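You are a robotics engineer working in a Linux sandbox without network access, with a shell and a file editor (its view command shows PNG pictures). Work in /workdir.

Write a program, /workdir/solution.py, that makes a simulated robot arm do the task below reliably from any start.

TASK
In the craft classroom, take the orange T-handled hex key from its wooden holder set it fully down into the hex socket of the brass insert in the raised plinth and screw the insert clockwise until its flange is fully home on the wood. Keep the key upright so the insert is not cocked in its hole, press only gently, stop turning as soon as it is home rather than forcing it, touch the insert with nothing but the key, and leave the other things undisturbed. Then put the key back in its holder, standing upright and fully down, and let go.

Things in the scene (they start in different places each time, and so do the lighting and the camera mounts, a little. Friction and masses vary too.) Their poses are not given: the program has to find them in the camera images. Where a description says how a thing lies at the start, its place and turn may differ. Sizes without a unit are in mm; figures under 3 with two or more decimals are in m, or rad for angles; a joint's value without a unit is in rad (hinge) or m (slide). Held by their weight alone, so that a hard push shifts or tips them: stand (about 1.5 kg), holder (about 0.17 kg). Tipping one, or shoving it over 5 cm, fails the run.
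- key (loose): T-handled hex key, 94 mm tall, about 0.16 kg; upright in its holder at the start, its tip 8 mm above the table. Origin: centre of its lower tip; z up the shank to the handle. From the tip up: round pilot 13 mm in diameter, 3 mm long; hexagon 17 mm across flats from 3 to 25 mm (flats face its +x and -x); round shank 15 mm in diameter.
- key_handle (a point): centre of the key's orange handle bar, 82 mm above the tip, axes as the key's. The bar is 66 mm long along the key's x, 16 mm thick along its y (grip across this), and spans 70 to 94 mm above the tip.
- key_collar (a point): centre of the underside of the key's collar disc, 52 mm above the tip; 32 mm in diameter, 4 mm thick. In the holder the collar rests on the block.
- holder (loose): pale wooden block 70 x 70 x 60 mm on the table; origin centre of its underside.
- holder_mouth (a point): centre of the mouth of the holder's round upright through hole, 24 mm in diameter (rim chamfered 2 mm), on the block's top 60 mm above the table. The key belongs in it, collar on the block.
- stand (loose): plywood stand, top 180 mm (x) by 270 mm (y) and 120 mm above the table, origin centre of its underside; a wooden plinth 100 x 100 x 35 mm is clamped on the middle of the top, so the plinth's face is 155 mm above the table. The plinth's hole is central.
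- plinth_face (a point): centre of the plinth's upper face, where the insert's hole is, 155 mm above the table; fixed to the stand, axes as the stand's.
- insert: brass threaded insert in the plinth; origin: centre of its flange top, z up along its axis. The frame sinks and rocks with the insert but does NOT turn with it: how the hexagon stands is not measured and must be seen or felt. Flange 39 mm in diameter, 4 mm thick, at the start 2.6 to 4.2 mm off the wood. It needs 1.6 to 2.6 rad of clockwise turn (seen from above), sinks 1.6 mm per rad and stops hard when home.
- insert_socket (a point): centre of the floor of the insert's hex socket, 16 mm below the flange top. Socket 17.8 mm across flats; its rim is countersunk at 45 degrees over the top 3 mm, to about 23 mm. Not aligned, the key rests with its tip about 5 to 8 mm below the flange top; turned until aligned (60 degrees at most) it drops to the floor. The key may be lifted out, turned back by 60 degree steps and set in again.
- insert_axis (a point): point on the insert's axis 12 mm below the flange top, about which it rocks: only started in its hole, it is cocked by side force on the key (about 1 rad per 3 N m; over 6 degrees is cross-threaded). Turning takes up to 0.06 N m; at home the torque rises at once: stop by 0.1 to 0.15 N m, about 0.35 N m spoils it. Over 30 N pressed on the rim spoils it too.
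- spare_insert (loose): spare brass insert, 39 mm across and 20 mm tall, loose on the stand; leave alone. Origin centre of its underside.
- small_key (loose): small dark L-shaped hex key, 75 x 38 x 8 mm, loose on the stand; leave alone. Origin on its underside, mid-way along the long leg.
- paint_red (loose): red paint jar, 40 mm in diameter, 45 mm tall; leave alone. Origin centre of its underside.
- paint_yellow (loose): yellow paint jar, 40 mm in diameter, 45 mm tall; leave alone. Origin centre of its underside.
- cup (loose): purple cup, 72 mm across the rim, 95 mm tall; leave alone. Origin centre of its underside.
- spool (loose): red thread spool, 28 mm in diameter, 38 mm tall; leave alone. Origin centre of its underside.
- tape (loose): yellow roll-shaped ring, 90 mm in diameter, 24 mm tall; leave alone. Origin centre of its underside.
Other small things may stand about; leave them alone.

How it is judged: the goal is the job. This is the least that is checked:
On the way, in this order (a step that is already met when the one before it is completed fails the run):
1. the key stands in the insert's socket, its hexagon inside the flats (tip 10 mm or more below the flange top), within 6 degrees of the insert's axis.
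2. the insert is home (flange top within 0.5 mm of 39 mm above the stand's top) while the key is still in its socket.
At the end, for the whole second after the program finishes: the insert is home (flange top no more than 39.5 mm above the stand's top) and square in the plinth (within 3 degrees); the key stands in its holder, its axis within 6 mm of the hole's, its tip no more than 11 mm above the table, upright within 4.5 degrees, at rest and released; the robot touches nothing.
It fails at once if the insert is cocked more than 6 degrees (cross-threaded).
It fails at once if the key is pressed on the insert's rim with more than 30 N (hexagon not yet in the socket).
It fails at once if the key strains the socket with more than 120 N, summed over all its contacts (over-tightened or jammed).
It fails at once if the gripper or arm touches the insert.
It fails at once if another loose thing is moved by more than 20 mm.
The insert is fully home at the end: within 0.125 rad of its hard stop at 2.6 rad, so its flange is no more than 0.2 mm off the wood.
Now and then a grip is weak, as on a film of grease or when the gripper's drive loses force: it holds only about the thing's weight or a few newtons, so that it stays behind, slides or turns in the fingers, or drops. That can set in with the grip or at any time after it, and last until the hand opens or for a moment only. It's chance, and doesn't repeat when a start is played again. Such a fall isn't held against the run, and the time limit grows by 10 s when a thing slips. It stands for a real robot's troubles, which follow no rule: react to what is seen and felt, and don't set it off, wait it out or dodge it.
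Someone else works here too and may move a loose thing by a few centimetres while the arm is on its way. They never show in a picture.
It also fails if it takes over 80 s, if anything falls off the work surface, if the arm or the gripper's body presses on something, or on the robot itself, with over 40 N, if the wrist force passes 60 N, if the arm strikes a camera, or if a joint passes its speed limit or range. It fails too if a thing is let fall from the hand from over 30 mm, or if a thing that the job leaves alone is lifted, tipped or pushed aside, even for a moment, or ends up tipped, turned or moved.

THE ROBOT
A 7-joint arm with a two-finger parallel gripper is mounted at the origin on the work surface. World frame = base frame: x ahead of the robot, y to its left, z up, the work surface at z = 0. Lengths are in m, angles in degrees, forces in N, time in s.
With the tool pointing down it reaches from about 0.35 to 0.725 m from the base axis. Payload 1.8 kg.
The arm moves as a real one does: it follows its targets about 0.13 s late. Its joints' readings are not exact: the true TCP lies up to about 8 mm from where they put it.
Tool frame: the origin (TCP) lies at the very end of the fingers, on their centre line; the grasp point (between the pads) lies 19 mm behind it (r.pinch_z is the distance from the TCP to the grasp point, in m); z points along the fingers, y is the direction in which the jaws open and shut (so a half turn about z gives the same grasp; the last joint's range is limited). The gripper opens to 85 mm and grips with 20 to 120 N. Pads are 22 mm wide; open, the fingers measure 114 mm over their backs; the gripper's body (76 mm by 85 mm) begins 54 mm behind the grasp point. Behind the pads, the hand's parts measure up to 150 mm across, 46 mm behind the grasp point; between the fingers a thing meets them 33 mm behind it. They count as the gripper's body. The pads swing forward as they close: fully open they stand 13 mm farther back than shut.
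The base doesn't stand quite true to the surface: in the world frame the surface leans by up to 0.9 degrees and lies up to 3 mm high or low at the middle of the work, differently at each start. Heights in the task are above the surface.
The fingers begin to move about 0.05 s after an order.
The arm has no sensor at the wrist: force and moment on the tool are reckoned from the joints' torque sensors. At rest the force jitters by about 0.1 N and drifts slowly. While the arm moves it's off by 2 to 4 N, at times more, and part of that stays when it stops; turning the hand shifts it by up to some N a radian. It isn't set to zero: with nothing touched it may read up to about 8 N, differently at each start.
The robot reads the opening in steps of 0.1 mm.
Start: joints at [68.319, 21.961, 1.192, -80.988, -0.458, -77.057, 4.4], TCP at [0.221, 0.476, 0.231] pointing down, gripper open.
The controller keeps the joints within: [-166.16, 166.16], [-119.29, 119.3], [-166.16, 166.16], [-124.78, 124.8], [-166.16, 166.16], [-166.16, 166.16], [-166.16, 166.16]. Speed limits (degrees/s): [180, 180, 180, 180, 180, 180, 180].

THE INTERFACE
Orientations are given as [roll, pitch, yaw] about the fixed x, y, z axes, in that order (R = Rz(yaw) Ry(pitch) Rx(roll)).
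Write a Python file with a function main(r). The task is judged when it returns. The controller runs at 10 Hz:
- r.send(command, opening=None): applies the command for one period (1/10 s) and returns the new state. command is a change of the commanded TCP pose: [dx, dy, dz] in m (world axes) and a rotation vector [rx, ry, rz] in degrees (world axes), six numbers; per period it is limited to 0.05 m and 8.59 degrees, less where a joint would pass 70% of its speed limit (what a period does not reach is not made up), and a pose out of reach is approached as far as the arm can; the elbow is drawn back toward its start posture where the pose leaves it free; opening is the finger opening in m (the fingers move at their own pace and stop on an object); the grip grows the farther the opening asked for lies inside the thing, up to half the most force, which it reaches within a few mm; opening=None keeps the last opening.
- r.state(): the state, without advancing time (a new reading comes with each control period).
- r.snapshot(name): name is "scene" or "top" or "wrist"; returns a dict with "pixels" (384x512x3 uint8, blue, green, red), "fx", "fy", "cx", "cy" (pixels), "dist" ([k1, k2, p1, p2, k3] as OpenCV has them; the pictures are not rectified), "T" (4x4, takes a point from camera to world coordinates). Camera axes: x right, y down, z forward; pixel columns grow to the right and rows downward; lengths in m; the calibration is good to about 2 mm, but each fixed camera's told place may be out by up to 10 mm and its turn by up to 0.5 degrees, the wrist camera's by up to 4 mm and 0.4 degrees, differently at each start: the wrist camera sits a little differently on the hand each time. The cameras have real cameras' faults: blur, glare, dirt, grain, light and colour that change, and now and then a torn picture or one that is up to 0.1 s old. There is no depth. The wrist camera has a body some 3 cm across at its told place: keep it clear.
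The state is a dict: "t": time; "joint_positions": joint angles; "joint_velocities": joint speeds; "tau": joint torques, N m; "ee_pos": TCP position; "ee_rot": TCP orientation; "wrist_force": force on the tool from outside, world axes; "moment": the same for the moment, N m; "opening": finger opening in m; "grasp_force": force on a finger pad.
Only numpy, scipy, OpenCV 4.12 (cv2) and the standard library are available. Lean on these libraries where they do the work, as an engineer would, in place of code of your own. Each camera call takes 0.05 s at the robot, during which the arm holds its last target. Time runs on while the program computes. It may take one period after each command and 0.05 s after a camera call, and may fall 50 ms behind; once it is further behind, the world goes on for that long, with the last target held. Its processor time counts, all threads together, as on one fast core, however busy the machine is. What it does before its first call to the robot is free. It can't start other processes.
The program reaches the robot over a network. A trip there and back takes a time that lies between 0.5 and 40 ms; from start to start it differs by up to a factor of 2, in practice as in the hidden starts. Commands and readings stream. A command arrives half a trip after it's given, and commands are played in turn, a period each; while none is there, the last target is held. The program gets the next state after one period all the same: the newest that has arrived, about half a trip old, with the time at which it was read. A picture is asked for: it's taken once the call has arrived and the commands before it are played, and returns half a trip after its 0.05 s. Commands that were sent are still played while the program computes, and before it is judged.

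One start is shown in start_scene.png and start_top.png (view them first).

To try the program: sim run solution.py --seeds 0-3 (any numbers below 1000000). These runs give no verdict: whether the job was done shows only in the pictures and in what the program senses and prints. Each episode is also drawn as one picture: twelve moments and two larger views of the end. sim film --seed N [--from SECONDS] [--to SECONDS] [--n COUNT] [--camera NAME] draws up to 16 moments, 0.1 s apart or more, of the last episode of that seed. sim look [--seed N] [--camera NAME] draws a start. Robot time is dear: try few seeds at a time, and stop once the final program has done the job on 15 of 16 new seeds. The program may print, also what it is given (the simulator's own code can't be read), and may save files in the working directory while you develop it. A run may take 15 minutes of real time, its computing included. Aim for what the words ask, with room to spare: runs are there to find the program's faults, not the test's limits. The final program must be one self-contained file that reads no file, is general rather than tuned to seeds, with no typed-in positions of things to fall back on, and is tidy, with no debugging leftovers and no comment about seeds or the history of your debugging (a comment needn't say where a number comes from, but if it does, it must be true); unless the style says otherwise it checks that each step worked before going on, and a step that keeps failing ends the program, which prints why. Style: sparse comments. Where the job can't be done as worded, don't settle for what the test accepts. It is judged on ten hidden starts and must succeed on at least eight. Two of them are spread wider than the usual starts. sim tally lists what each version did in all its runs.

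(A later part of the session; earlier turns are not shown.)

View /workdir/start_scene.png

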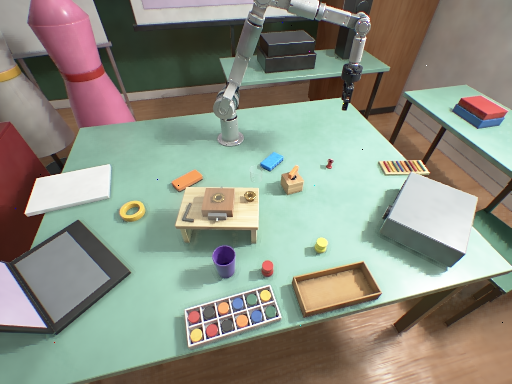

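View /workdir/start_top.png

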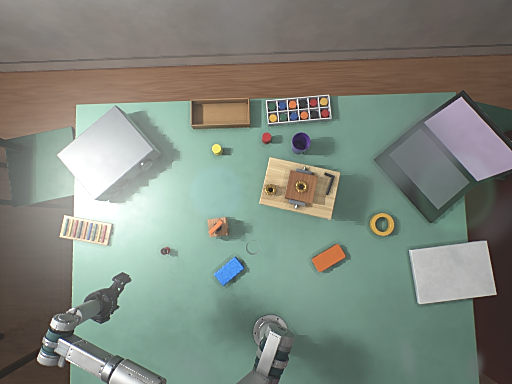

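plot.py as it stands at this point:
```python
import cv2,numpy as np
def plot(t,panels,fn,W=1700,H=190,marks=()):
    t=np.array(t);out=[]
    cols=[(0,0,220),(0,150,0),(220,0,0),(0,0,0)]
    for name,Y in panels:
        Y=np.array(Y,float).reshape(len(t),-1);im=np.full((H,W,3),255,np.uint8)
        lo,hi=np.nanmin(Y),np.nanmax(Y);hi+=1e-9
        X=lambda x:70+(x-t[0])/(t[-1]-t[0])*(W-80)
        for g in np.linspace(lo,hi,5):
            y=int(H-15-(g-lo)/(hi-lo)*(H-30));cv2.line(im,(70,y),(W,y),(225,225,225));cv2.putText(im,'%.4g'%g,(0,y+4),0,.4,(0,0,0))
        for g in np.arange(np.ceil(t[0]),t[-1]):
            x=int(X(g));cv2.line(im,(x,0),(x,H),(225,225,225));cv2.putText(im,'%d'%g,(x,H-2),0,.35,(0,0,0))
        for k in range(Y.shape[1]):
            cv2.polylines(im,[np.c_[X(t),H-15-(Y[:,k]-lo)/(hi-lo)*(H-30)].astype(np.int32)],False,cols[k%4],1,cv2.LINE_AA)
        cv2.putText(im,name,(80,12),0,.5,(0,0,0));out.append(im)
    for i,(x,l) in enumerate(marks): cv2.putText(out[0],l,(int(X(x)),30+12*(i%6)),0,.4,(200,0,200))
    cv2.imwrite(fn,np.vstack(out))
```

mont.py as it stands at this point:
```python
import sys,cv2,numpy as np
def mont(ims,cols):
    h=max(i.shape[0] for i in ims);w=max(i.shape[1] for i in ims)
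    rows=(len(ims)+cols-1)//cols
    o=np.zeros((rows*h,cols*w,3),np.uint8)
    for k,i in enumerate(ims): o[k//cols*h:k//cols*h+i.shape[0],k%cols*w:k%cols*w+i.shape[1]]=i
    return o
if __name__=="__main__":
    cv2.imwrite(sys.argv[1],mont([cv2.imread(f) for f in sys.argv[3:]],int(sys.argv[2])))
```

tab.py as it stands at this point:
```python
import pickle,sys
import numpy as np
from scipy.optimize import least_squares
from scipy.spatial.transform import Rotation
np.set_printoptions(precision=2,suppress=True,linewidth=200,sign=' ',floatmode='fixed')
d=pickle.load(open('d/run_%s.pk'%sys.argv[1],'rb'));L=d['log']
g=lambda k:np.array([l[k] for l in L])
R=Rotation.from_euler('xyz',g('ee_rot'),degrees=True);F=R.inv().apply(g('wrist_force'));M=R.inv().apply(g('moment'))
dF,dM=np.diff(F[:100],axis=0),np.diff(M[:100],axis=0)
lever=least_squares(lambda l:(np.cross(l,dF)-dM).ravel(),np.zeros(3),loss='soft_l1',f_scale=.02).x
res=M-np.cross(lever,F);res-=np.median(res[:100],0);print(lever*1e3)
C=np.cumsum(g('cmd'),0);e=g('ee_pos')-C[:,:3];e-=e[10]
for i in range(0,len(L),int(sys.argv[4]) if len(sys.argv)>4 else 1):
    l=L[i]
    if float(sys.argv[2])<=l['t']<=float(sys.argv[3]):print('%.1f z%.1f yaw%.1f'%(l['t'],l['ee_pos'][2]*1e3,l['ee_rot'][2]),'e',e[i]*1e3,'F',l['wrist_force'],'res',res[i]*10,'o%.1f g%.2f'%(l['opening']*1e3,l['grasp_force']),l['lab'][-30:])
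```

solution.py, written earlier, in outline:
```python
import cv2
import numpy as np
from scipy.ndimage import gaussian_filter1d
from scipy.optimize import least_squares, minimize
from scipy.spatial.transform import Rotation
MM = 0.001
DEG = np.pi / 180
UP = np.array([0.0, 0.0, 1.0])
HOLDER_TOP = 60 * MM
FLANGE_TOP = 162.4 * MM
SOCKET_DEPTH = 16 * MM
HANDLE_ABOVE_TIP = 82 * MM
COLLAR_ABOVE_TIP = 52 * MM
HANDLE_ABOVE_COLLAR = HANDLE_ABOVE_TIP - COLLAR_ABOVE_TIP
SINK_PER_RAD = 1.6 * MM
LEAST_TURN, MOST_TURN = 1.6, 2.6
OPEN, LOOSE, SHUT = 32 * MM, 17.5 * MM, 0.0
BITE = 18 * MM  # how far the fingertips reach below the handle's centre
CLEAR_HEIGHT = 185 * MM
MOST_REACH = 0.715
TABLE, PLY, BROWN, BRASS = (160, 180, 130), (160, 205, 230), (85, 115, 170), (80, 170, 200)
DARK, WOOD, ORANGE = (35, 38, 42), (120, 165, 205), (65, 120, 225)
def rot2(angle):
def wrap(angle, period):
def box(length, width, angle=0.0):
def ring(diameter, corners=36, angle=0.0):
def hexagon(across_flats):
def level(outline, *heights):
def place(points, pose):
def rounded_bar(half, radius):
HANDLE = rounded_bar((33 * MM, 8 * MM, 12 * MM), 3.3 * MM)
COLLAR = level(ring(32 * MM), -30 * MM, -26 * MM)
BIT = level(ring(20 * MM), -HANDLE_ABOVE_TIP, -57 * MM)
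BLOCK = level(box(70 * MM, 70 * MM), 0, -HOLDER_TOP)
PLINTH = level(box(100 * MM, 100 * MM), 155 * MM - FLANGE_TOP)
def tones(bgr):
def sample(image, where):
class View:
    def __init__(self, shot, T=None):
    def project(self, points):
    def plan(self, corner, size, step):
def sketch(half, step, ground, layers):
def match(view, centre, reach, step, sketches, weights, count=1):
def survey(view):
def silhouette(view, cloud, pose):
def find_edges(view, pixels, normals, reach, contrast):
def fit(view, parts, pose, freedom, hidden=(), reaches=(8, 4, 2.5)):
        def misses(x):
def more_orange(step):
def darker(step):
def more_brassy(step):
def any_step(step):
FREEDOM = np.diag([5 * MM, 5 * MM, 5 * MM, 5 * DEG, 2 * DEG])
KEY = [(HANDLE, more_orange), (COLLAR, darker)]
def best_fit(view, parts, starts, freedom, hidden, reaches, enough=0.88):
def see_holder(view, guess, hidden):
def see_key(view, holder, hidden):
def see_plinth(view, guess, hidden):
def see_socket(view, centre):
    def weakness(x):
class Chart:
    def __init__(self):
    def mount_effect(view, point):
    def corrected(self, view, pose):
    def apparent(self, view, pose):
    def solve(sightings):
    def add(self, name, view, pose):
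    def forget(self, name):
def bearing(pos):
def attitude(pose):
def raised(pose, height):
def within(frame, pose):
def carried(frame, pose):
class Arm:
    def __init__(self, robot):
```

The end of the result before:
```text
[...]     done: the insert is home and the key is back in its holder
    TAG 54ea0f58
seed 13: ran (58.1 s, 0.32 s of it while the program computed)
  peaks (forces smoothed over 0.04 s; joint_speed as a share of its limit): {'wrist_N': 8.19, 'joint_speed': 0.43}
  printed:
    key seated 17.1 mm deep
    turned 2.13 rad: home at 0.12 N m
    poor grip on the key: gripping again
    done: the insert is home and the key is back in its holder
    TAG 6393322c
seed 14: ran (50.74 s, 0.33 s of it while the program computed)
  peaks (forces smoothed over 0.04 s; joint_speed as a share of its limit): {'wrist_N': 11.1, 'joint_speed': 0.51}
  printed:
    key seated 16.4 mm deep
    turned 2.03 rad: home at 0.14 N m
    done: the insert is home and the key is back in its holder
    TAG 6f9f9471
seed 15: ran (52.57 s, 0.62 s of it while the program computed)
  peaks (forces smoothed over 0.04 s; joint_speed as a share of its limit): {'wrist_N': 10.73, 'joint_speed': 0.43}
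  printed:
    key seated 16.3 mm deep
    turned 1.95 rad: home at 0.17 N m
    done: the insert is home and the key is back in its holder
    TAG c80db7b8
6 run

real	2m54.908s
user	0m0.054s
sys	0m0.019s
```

```bash
cd /workdir; python3 show.py 11; cp m.png m2.png; python3 show.py 10 8 72
```

View /workdir/m.png

View /workdir/pl0.png

View /workdir/m2.png

```text
lever [ 0.05004519 -0.01427993 -0.01493313]
holder#0 raw [422.1 -20.   52.5  79.6   0. ] est [422.1 -20.   52.5] mount [0. 0. 0.] cost 0.0 agree 0.97
holder#0 raw [421.2 -26.   53.9  79.6   0. ] est [423.5 -23.4  53.3] mount [-1.4 -2.3 -0.7] cost 1.8 agree 0.81
holder#0 raw [422.2 -26.1  54.3  79.6   0. ] est [423.7 -23.4  53.4] mount [-1.8 -2.  -0.6] cost 2.7 agree 0.88
  t=10.5 inhand [-0.3  0.4 17.7  0.   0.7] [0.92]
  t=11.5 inhand [-0.3  0.4 17.5 -0.1  0.7] [0.87]
  t=13.0 inhand [-0.2  0.4 17.7 -0.   0.4] [0.98]
  t=15.3 inhand [-0.2  0.4 17.7 -0.1  0.6] [0.98]
lever [-0.11717894  0.1344594  -0.09691022]
holder#0 raw [ 570.1 -296.6   55.1    1.2    0. ] est [ 570.1 -296.6   55.1] mount [-0.  0.  0.] cost 0.0 agree 0.94
holder#0 raw [ 564.  -293.8   53.8    1.2    0. ] est [ 566.6 -296.5   54.5] mount [ 2.4 -1.2 -0.4] cost 1.7 agree 0.75
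holder#0 raw [ 564.  -294.6   54.3    1.2    0. ] est [ 566.6 -296.7   54.5] mount [ 2.1 -1.6 -0.5] cost 2.5 agree 0.90
  t=12.2 inhand [ 1.6  0.4 18.3 -1.6  0.7] [0.79]
  t=13.1 inhand [ 1.3  0.4 17.7 -1.5  1. ] [0.76]
  t=14.7 inhand [ 1.5  0.3 18.1 -1.7  0.3] [0.86]
  t=18.1 inhand [ 1.7  0.3 18.2 -1.8  0.2] [0.85]
plinth#1 raw [626.7 273.1 158.3  78.4   0. ] est [628.3 276.1 158.3] mount [ 2.1 -1.6 -0.5] cost 2.5 agree 1.00
  t=19.4 inhand [ 0.6  0.2 15.1 -2.   5.5] [0.84]
  t=19.4 inhand [ 0.7  0.2 15.1 -2.1  5.7] [0.84]
plinth#1 raw [628.7 272.7 157.9  78.6   0. ] est [628.5 276.2 158.2] mount [ 2.2 -1.7 -0.5] cost 2.8 agree 0.99
plinth#1 raw [628.6 272.8 158.9  78.4   0. ] est [628.5 276.2 158.3] mount [ 2.2 -1.7 -0.3] cost 3.0 agree 0.99
  t=21.3 inhand [ 0.7  0.2 15.  -2.2  5.6] [0.84]
  t=23.3 inhand [ 0.7  0.1 15.  -2.2  5.7] [0.75]
  t=28.3 inhand [ 1.3  0.3 16.8 -1.6  2.5] [0.88]
  t=30.1 inhand [ 1.3  0.4 16.8 -1.6  2.3] [0.85]
  t=31.7 inhand [ 1.7  0.2 17.9 -1.8  0.4] [0.85]
  t=31.7 inhand [ 1.7  0.2 18.  -1.8  0.3] [0.83]
plinth#1 raw [626.7 273.  158.1  78.4   0. ] est [628.5 276.1 158.2] mount [ 2.2 -1.7 -0.3] cost 3.1 agree 1.00
  t=33.4 inhand [ 1.6  0.4 17.3 -1.6  1.3] [0.86]
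plinth#1 raw [625.6 273.6 158.   78.4   0. ] est [628.3 276.  158.3] mount [ 2.  -1.8 -0.3] cost 4.2 agree 0.99
plinth#1 raw [625.7 273.4 157.8  78.5   0. ] est [628.3 275.9 158.4] mount [ 1.8 -1.9 -0.5] cost 5.0 agree 1.00
  t=35.4 inhand [ 1.7  0.7 17.5 -1.6  1.2] [0.87]
  t=39.3 inhand [ 1.6  0.7 17.3 -1.5  1.8] [0.88]
  t=39.9 inhand [ 0.1 -4.3 16.9 -0.9  1. ] [0.76]
  t=44.9 inhand [-1.8  0.8 15.5 -1.3  1.4] [0.87]
  t=48.4 inhand [ 0.   0.4 18.2 -0.9  2.1] [0.83]
  t=58.7 inhand [-0.2  0.7 19.3 -0.4  2. ] [0.78]
  t=60.6 inhand [ 0.   0.5 16.4 -2.   1.5] [0.76]
  t=63.7 inhand [ 0.9 -0.3 16.2  0.2  1. ] [0.92]
  t=65.7 inhand [ 0.7  0.6 17.5 -2.3  0.2] [0.79]
  t=67.3 inhand [ 0.5  0.6 16.9 -2.3  1.6] [0.83]
  t=69.4 inhand [ 0.9  0.5 17.6 -2.3  0.6] [0.76]
holder#2 raw [ 563.6 -293.8   55.9    1.3    0. ] est [ 566.4 -296.1   55.7] mount [ 1.8 -1.9 -0.5] cost 5.0 agree 0.99
  t=72.1 inhand [ 0.5  0.5 16.8 -1.9  0.7] [0.83]
holder#2 raw [ 563.4 -294.4   54.7    1.1    0. ] est [ 566.2 -296.3   55. ] mount [ 1.8 -2.  -0.5] cost 5.2 agree 1.00
  t=73.6 inhand [ 0.3  0.5 16.4 -2.1  1.1] [0.77]
  t=78.4 inhand [ 0.4  0.6 16.8 -1.7  1.1] [0.74, 0.74, 0.77, 0.75, 0.58, 0.51, 0.79, 0.74, 0.6, 0.64, 0.42]
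holder#3 raw [ 563.4 -294.2   53.8    1.2    0. ] est [ 566.1 -296.3   53.7] mount [ 1.8 -2.  -0.5] cost 5.2 agree 0.93
```

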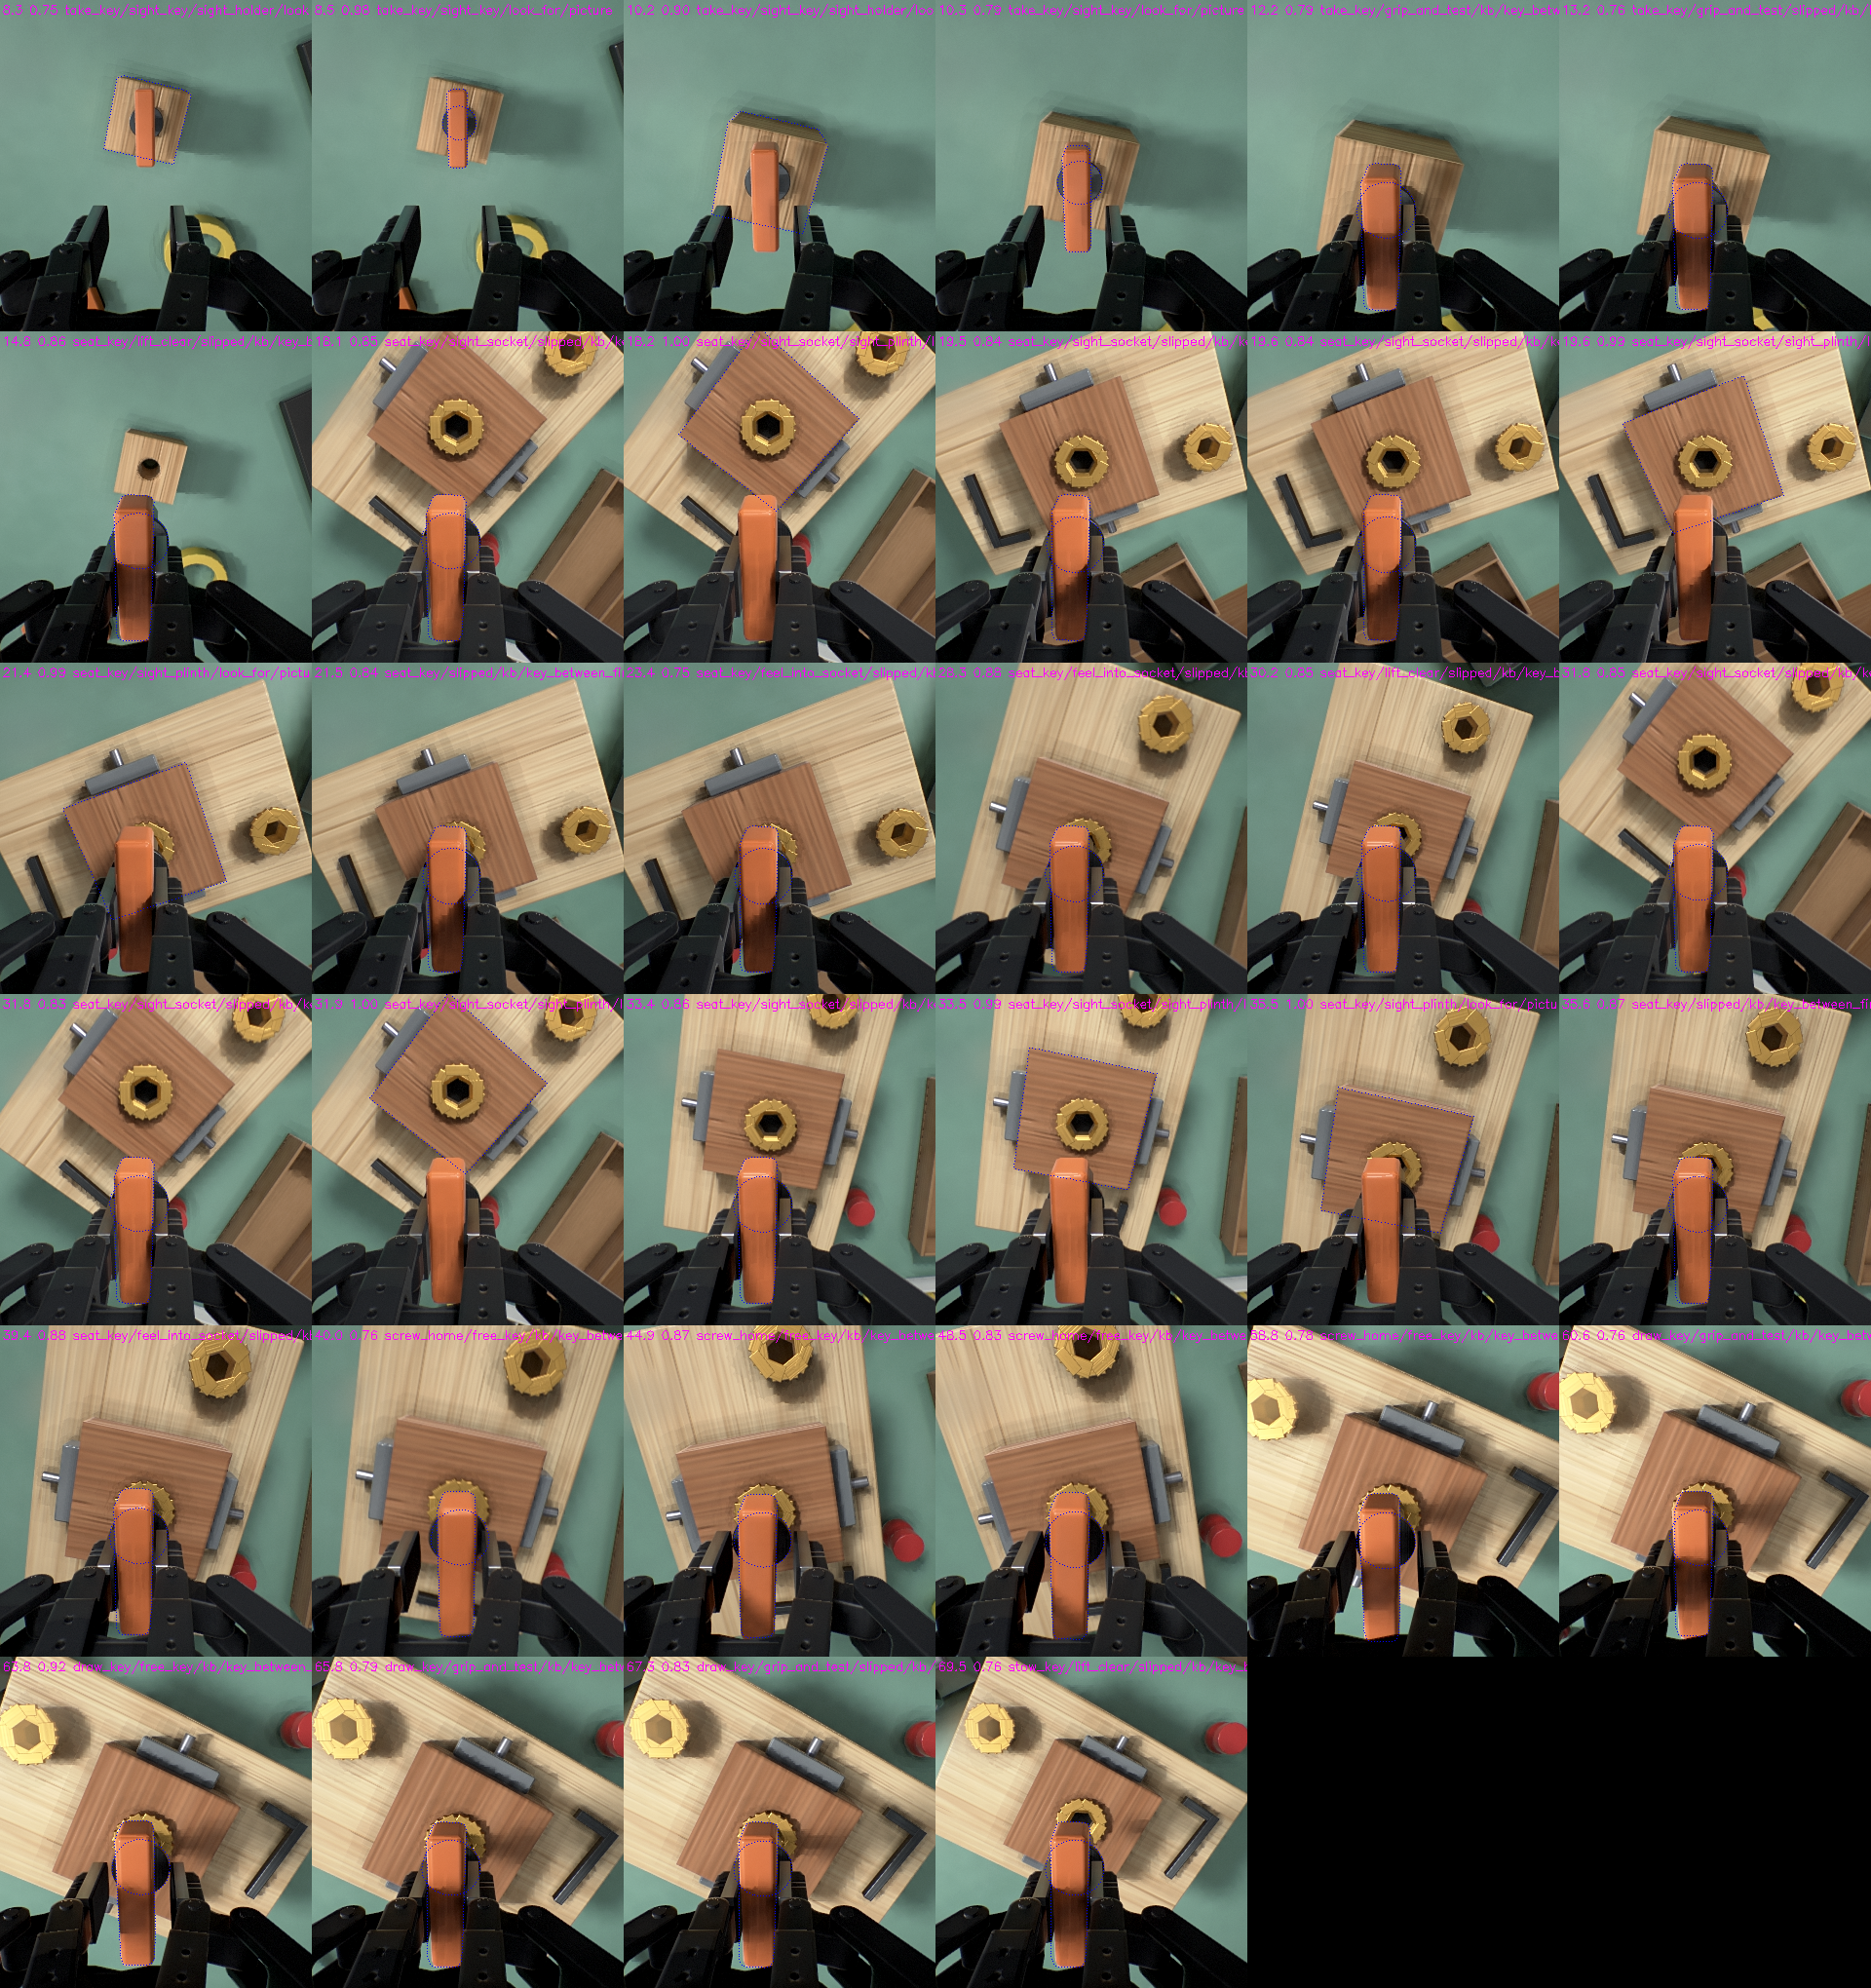

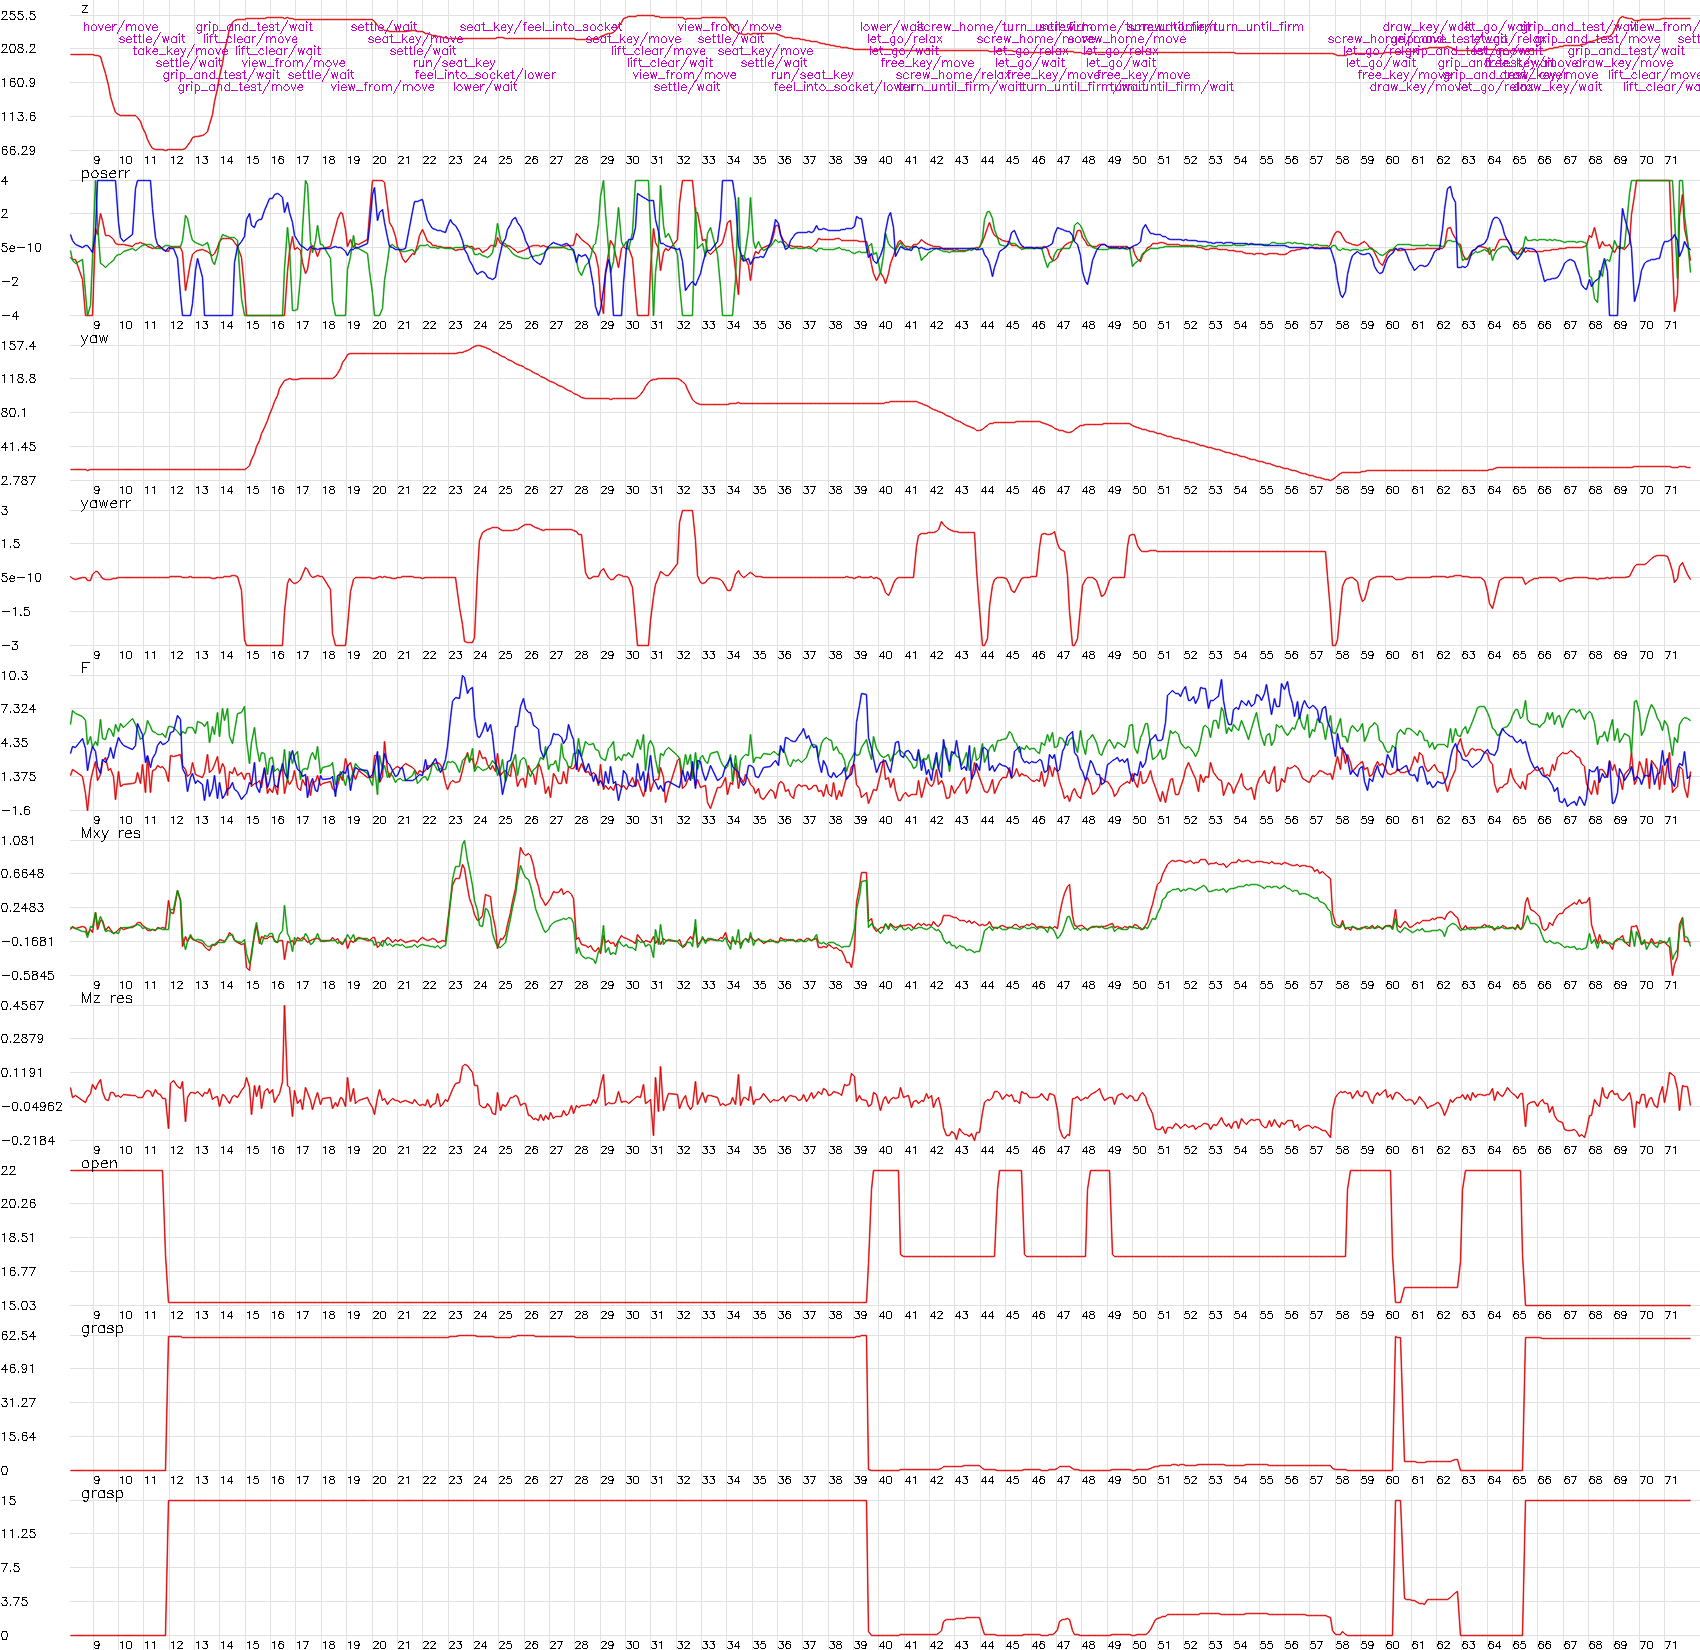

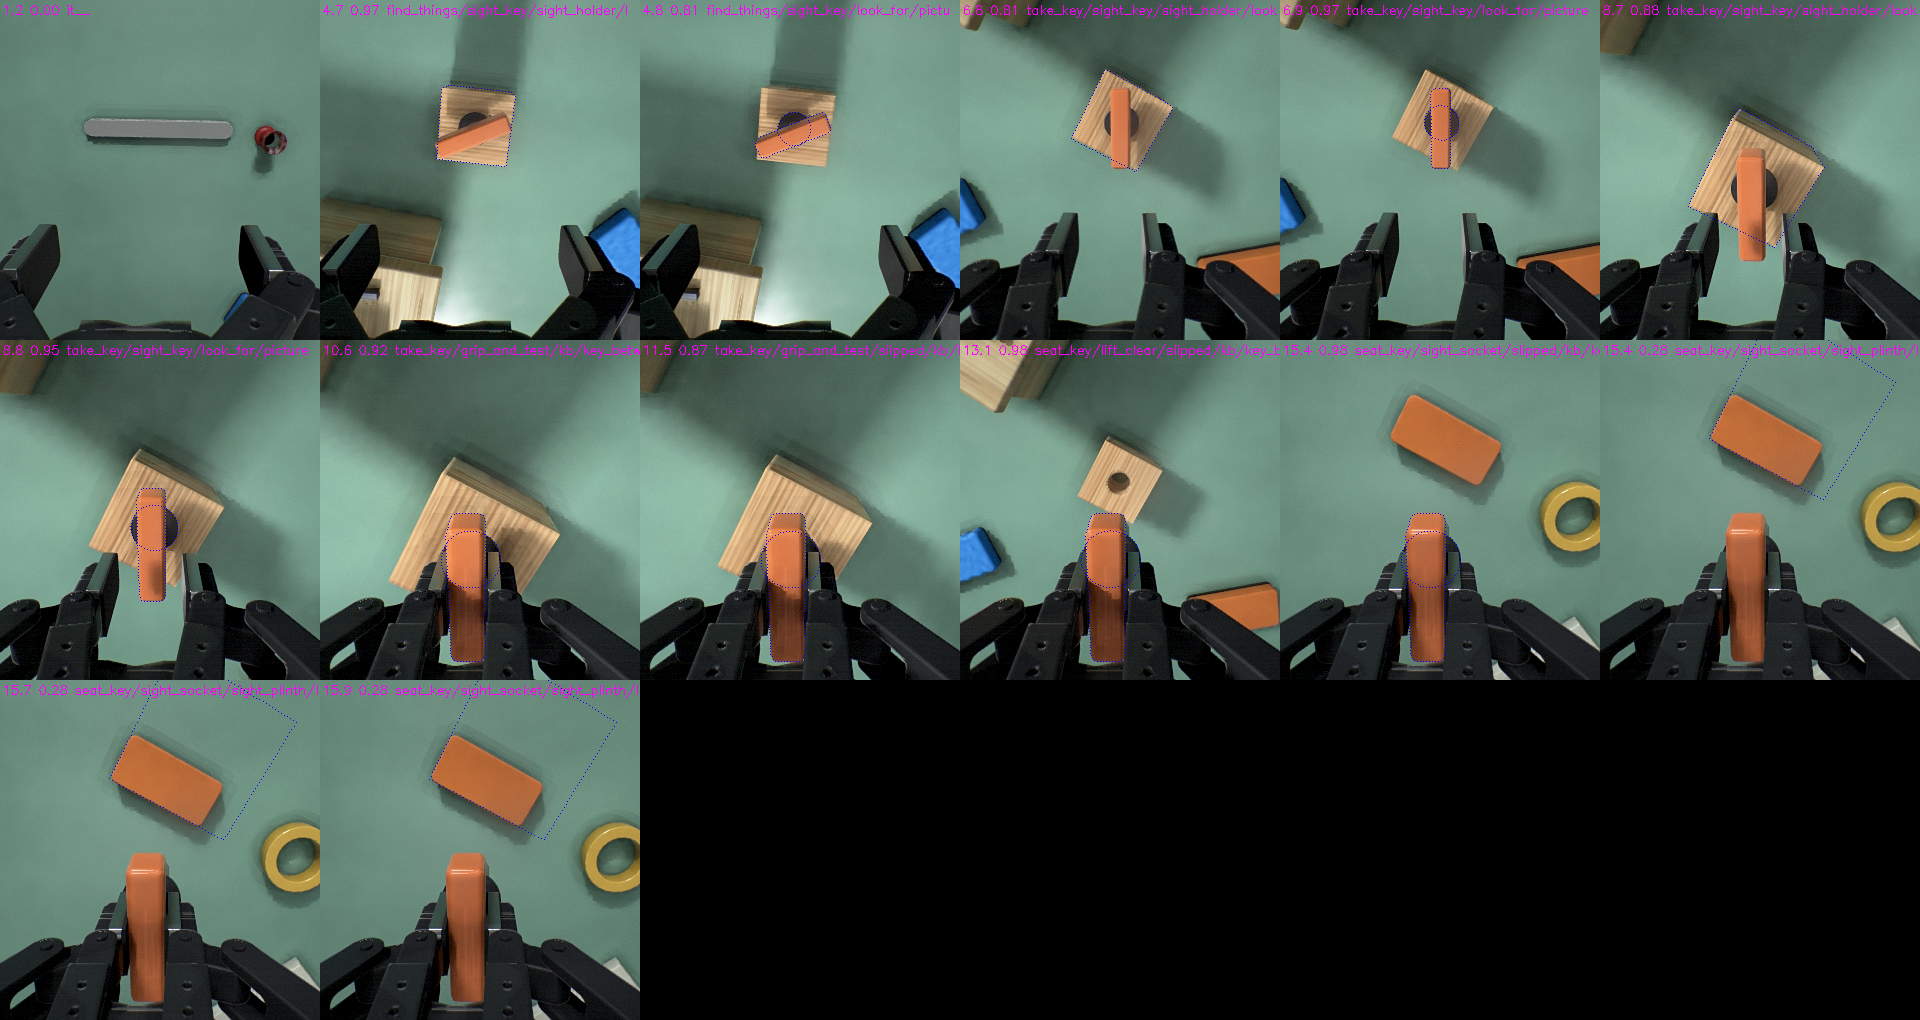

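```bash
cd /workdir; cat > turns.py <<'E'
import pickle,sys
from plot import *
from solution import *
from mont import mont
ims=[]
for sd in sys.argv[1:]:
    d=pickle.load(open('d/run_%s.pk'%sd,'rb'));L=d['log'];g=lambda k:np.array([l[k] for l in L])
    R=Rotation.from_euler('xyz',g('ee_rot'),degrees=True);F=R.inv().apply(g('wrist_force'));M=R.inv().apply(g('moment'))
    dF,dM=np.diff(F[:150],axis=0),np.diff(M[:150],axis=0)
    lever=least_squares(lambda l:(np.cross(l,dF)-dM).ravel(),np.zeros(3),loss='cauchy',f_scale=.03).x
    res=np.cross(lever,F)-M
    i=[k for k,l in enumerate(L) if 'turn_until' in l['lab']]
    if not i: continue
    m=slice(i[0]+3,i[-1]+8);res=res[m]-res[i[0]+3:i[0]+7].mean(0)
    dd=np.array([0,0,.058])-lever;inv=res@dd/dd[2]
    pad=g('grasp_force')[m]
    plot(g('t')[m],[('%s %s pad/40, Mz, invariant'%(sd,(lever*1e3).round()),np.clip(np.c_[pad/40,res[:,2],inv],-.03,.25))],'pl1.png',W=900,H=260);ims.append(cv2.imread('pl1.png'))
    print(sd,'pad',pad[-18:-4].round(1),'peak Mz %.2f inv %.2f'%(res[-12:,2].max(),inv[-12:].max()))
cv2.imwrite('pl1.png',mont(ims,2))
E
python3 turns.py 9 10 12 13 14 15; python3 tab.py 13 37 41 2; python3 -c "
import pickle,cv2
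from mont import mont
cv2.imwrite('m.png',mont([s['pixels'] for s in pickle.load(open('d/run_11.pk','rb'))['shots'][1:4]],3))"
mkdir -p scenes; for s in 9 11 18 22 37 10; do f=$(sim look --seed $s --camera scene | awk '{print $2}'); mv $f scenes/$s.png; done; python3 mont.py m2.png 3 scenes/*; python3 mont.py m.png 1 m2.png m.png
```

View /workdir/pl1.png

View /workdir/m.png

```text
9 pad [2.4 2.4 2.4 2.4 2.4 2.4 2.4 2.4 3.2 3.9 4.4 4.6 4.1 1.2] peak Mz 0.16 inv 0.19
10 pad [2.3 2.2 2.2 2.2 2.2 2.2 2.2 2.2 2.2 2.2 2.1 2.1 2.  0.5] peak Mz 0.19 inv -0.00
12 pad [2.9 2.9 2.9 2.9 2.9 2.9 2.9 2.9 2.9 2.9 2.9 2.9 2.7 0.7] peak Mz 0.21 inv 0.07
13 pad [2.5 2.5 2.5 2.5 2.6 2.6 2.6 3.6 4.4 4.8 5.1 5.4 5.  2.1] peak Mz 0.13 inv 0.23
14 pad [2.9 2.9 2.9 2.9 2.9 2.9 3.3 4.2 4.9 5.3 5.7 5.9 5.5 2.3] peak Mz 0.20 inv 0.10
15 pad [2.5 2.5 2.5 2.5 2.5 2.4 2.4 2.4 2.4 3.6 4.3 4.7 4.5 1.5] peak Mz 0.24 inv 0.04
[-145.75   -4.52    6.18]
37.1 z207.2 yaw-37.3 e [-0.58  0.17 -1.04] F [ 1.06  7.23  1.82] res [-0.02 -0.11  0.47] o32.0 g0.00 run/draw_key/move/step
37.3 z207.2 yaw-37.3 e [-0.93  0.26 -1.05] F [ 1.23  7.12  1.82] res [-0.12  0.04  0.31] o32.0 g0.00 run/draw_key/wait/step
37.5 z207.3 yaw-37.3 e [-0.99  0.26 -1.03] F [ 0.92  7.23  1.80] res [-0.34 -0.51  0.72] o28.5 g0.00 aw_key/grip_and_test/wait/step
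37.7 z207.9 yaw-37.5 e [-0.27  0.02 -0.35] F [ 0.32  7.33  2.59] res [-0.29  1.19  0.68] o14.9 g61.83 aw_key/grip_and_test/wait/step
37.9 z208.0 yaw-37.4 e [-0.16  0.06 -0.33] F [-0.05  7.43 -0.41] res [-0.21  0.01  0.61] o14.9 g60.92 aw_key/grip_and_test/wait/step
38.1 z208.2 yaw-37.4 e [-0.12  0.12 -0.44] F [ 0.80  8.15 -0.53] res [-0.31 -0.38  0.39] o15.9 g4.40 aw_key/grip_and_test/move/step
38.3 z209.0 yaw-37.3 e [ 0.07  0.00 -0.83] F [ 1.38  7.58 -1.47] res [-0.48 -0.44  0.64] o15.9 g4.28 aw_key/grip_and_test/move/step
38.5 z210.4 yaw-37.3 e [ 0.07 -0.03 -1.02] F [ 2.87  7.62  0.01] res [-0.51 -0.38  0.93] o15.9 g4.07 aw_key/grip_and_test/move/step
38.7 z211.9 yaw-37.3 e [ 0.07 -0.01 -1.02] F [ 3.32  7.79 -0.31] res [-0.49 -0.37  0.52] o15.9 g3.87 aw_key/grip_and_test/move/step
38.9 z213.4 yaw-37.3 e [ 0.06  0.01 -0.99] F [ 3.44  7.41 -0.11] res [-0.39 -0.46  0.55] o15.9 g4.33 aw_key/grip_and_test/move/step
39.1 z214.7 yaw-37.3 e [ 0.05  0.03 -0.48] F [ 3.10  6.26 -0.11] res [-0.56 -0.64  0.63] o15.9 g4.35 aw_key/grip_and_test/move/step
39.3 z215.3 yaw-37.3 e [ 0.05  0.04 -0.02] F [ 2.60  6.21  0.18] res [-0.59 -0.65  0.64] o15.9 g4.35 aw_key/grip_and_test/wait/step
39.5 z215.3 yaw-37.3 e [ 0.06  0.06  1.18] F [ 2.60  6.42  0.05] res [-0.47 -0.72  0.53] o15.9 g4.36 w_key/grip_and_test/lower/step
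39.7 z215.4 yaw-37.3 e [ 1.05 -0.63  3.59] F [ 0.73  6.75 -0.13] res [-1.22 -0.85  0.99] o15.9 g4.44 w_key/grip_and_test/lower/step
39.9 z213.8 yaw-37.3 e [ 1.22 -0.87  4.38] F [ 2.30  7.89  1.27] res [-1.03  0.50  1.00] o15.9 g4.72 w_key/grip_and_test/lower/step
40.1 z210.2 yaw-37.3 e [ 0.46 -0.30 -1.68] F [ 3.44  8.34  2.13] res [-0.93 -0.06  0.85] o15.9 g5.31 rip_and_test/let_go/relax/step
40.3 z210.2 yaw-37.3 e [-0.87  0.90 -1.72] F [ 4.47  6.24  2.12] res [-0.17  0.35  0.51] o21.0 g0.00 grip_and_test/let_go/wait/step
40.5 z210.5 yaw-37.2 e [-0.75  1.50 -1.39] F [ 3.96  5.61  1.59] res [-0.25 -0.10  0.39] o32.0 g0.00 grip_and_test/let_go/wait/step
40.7 z211.2 yaw-37.2 e [-0.10  0.97 -0.71] F [ 4.69  6.82  1.18] res [-0.03 -0.28  0.28] o28.5 g0.00 _key/free_key/let_go/wait/step
40.9 z211.5 yaw-37.3 e [ 0.00  0.26 -0.43] F [ 4.34  7.69  0.95] res [-0.19  0.20  0.59] o32.0 g0.00 _key/free_key/let_go/wait/step
```

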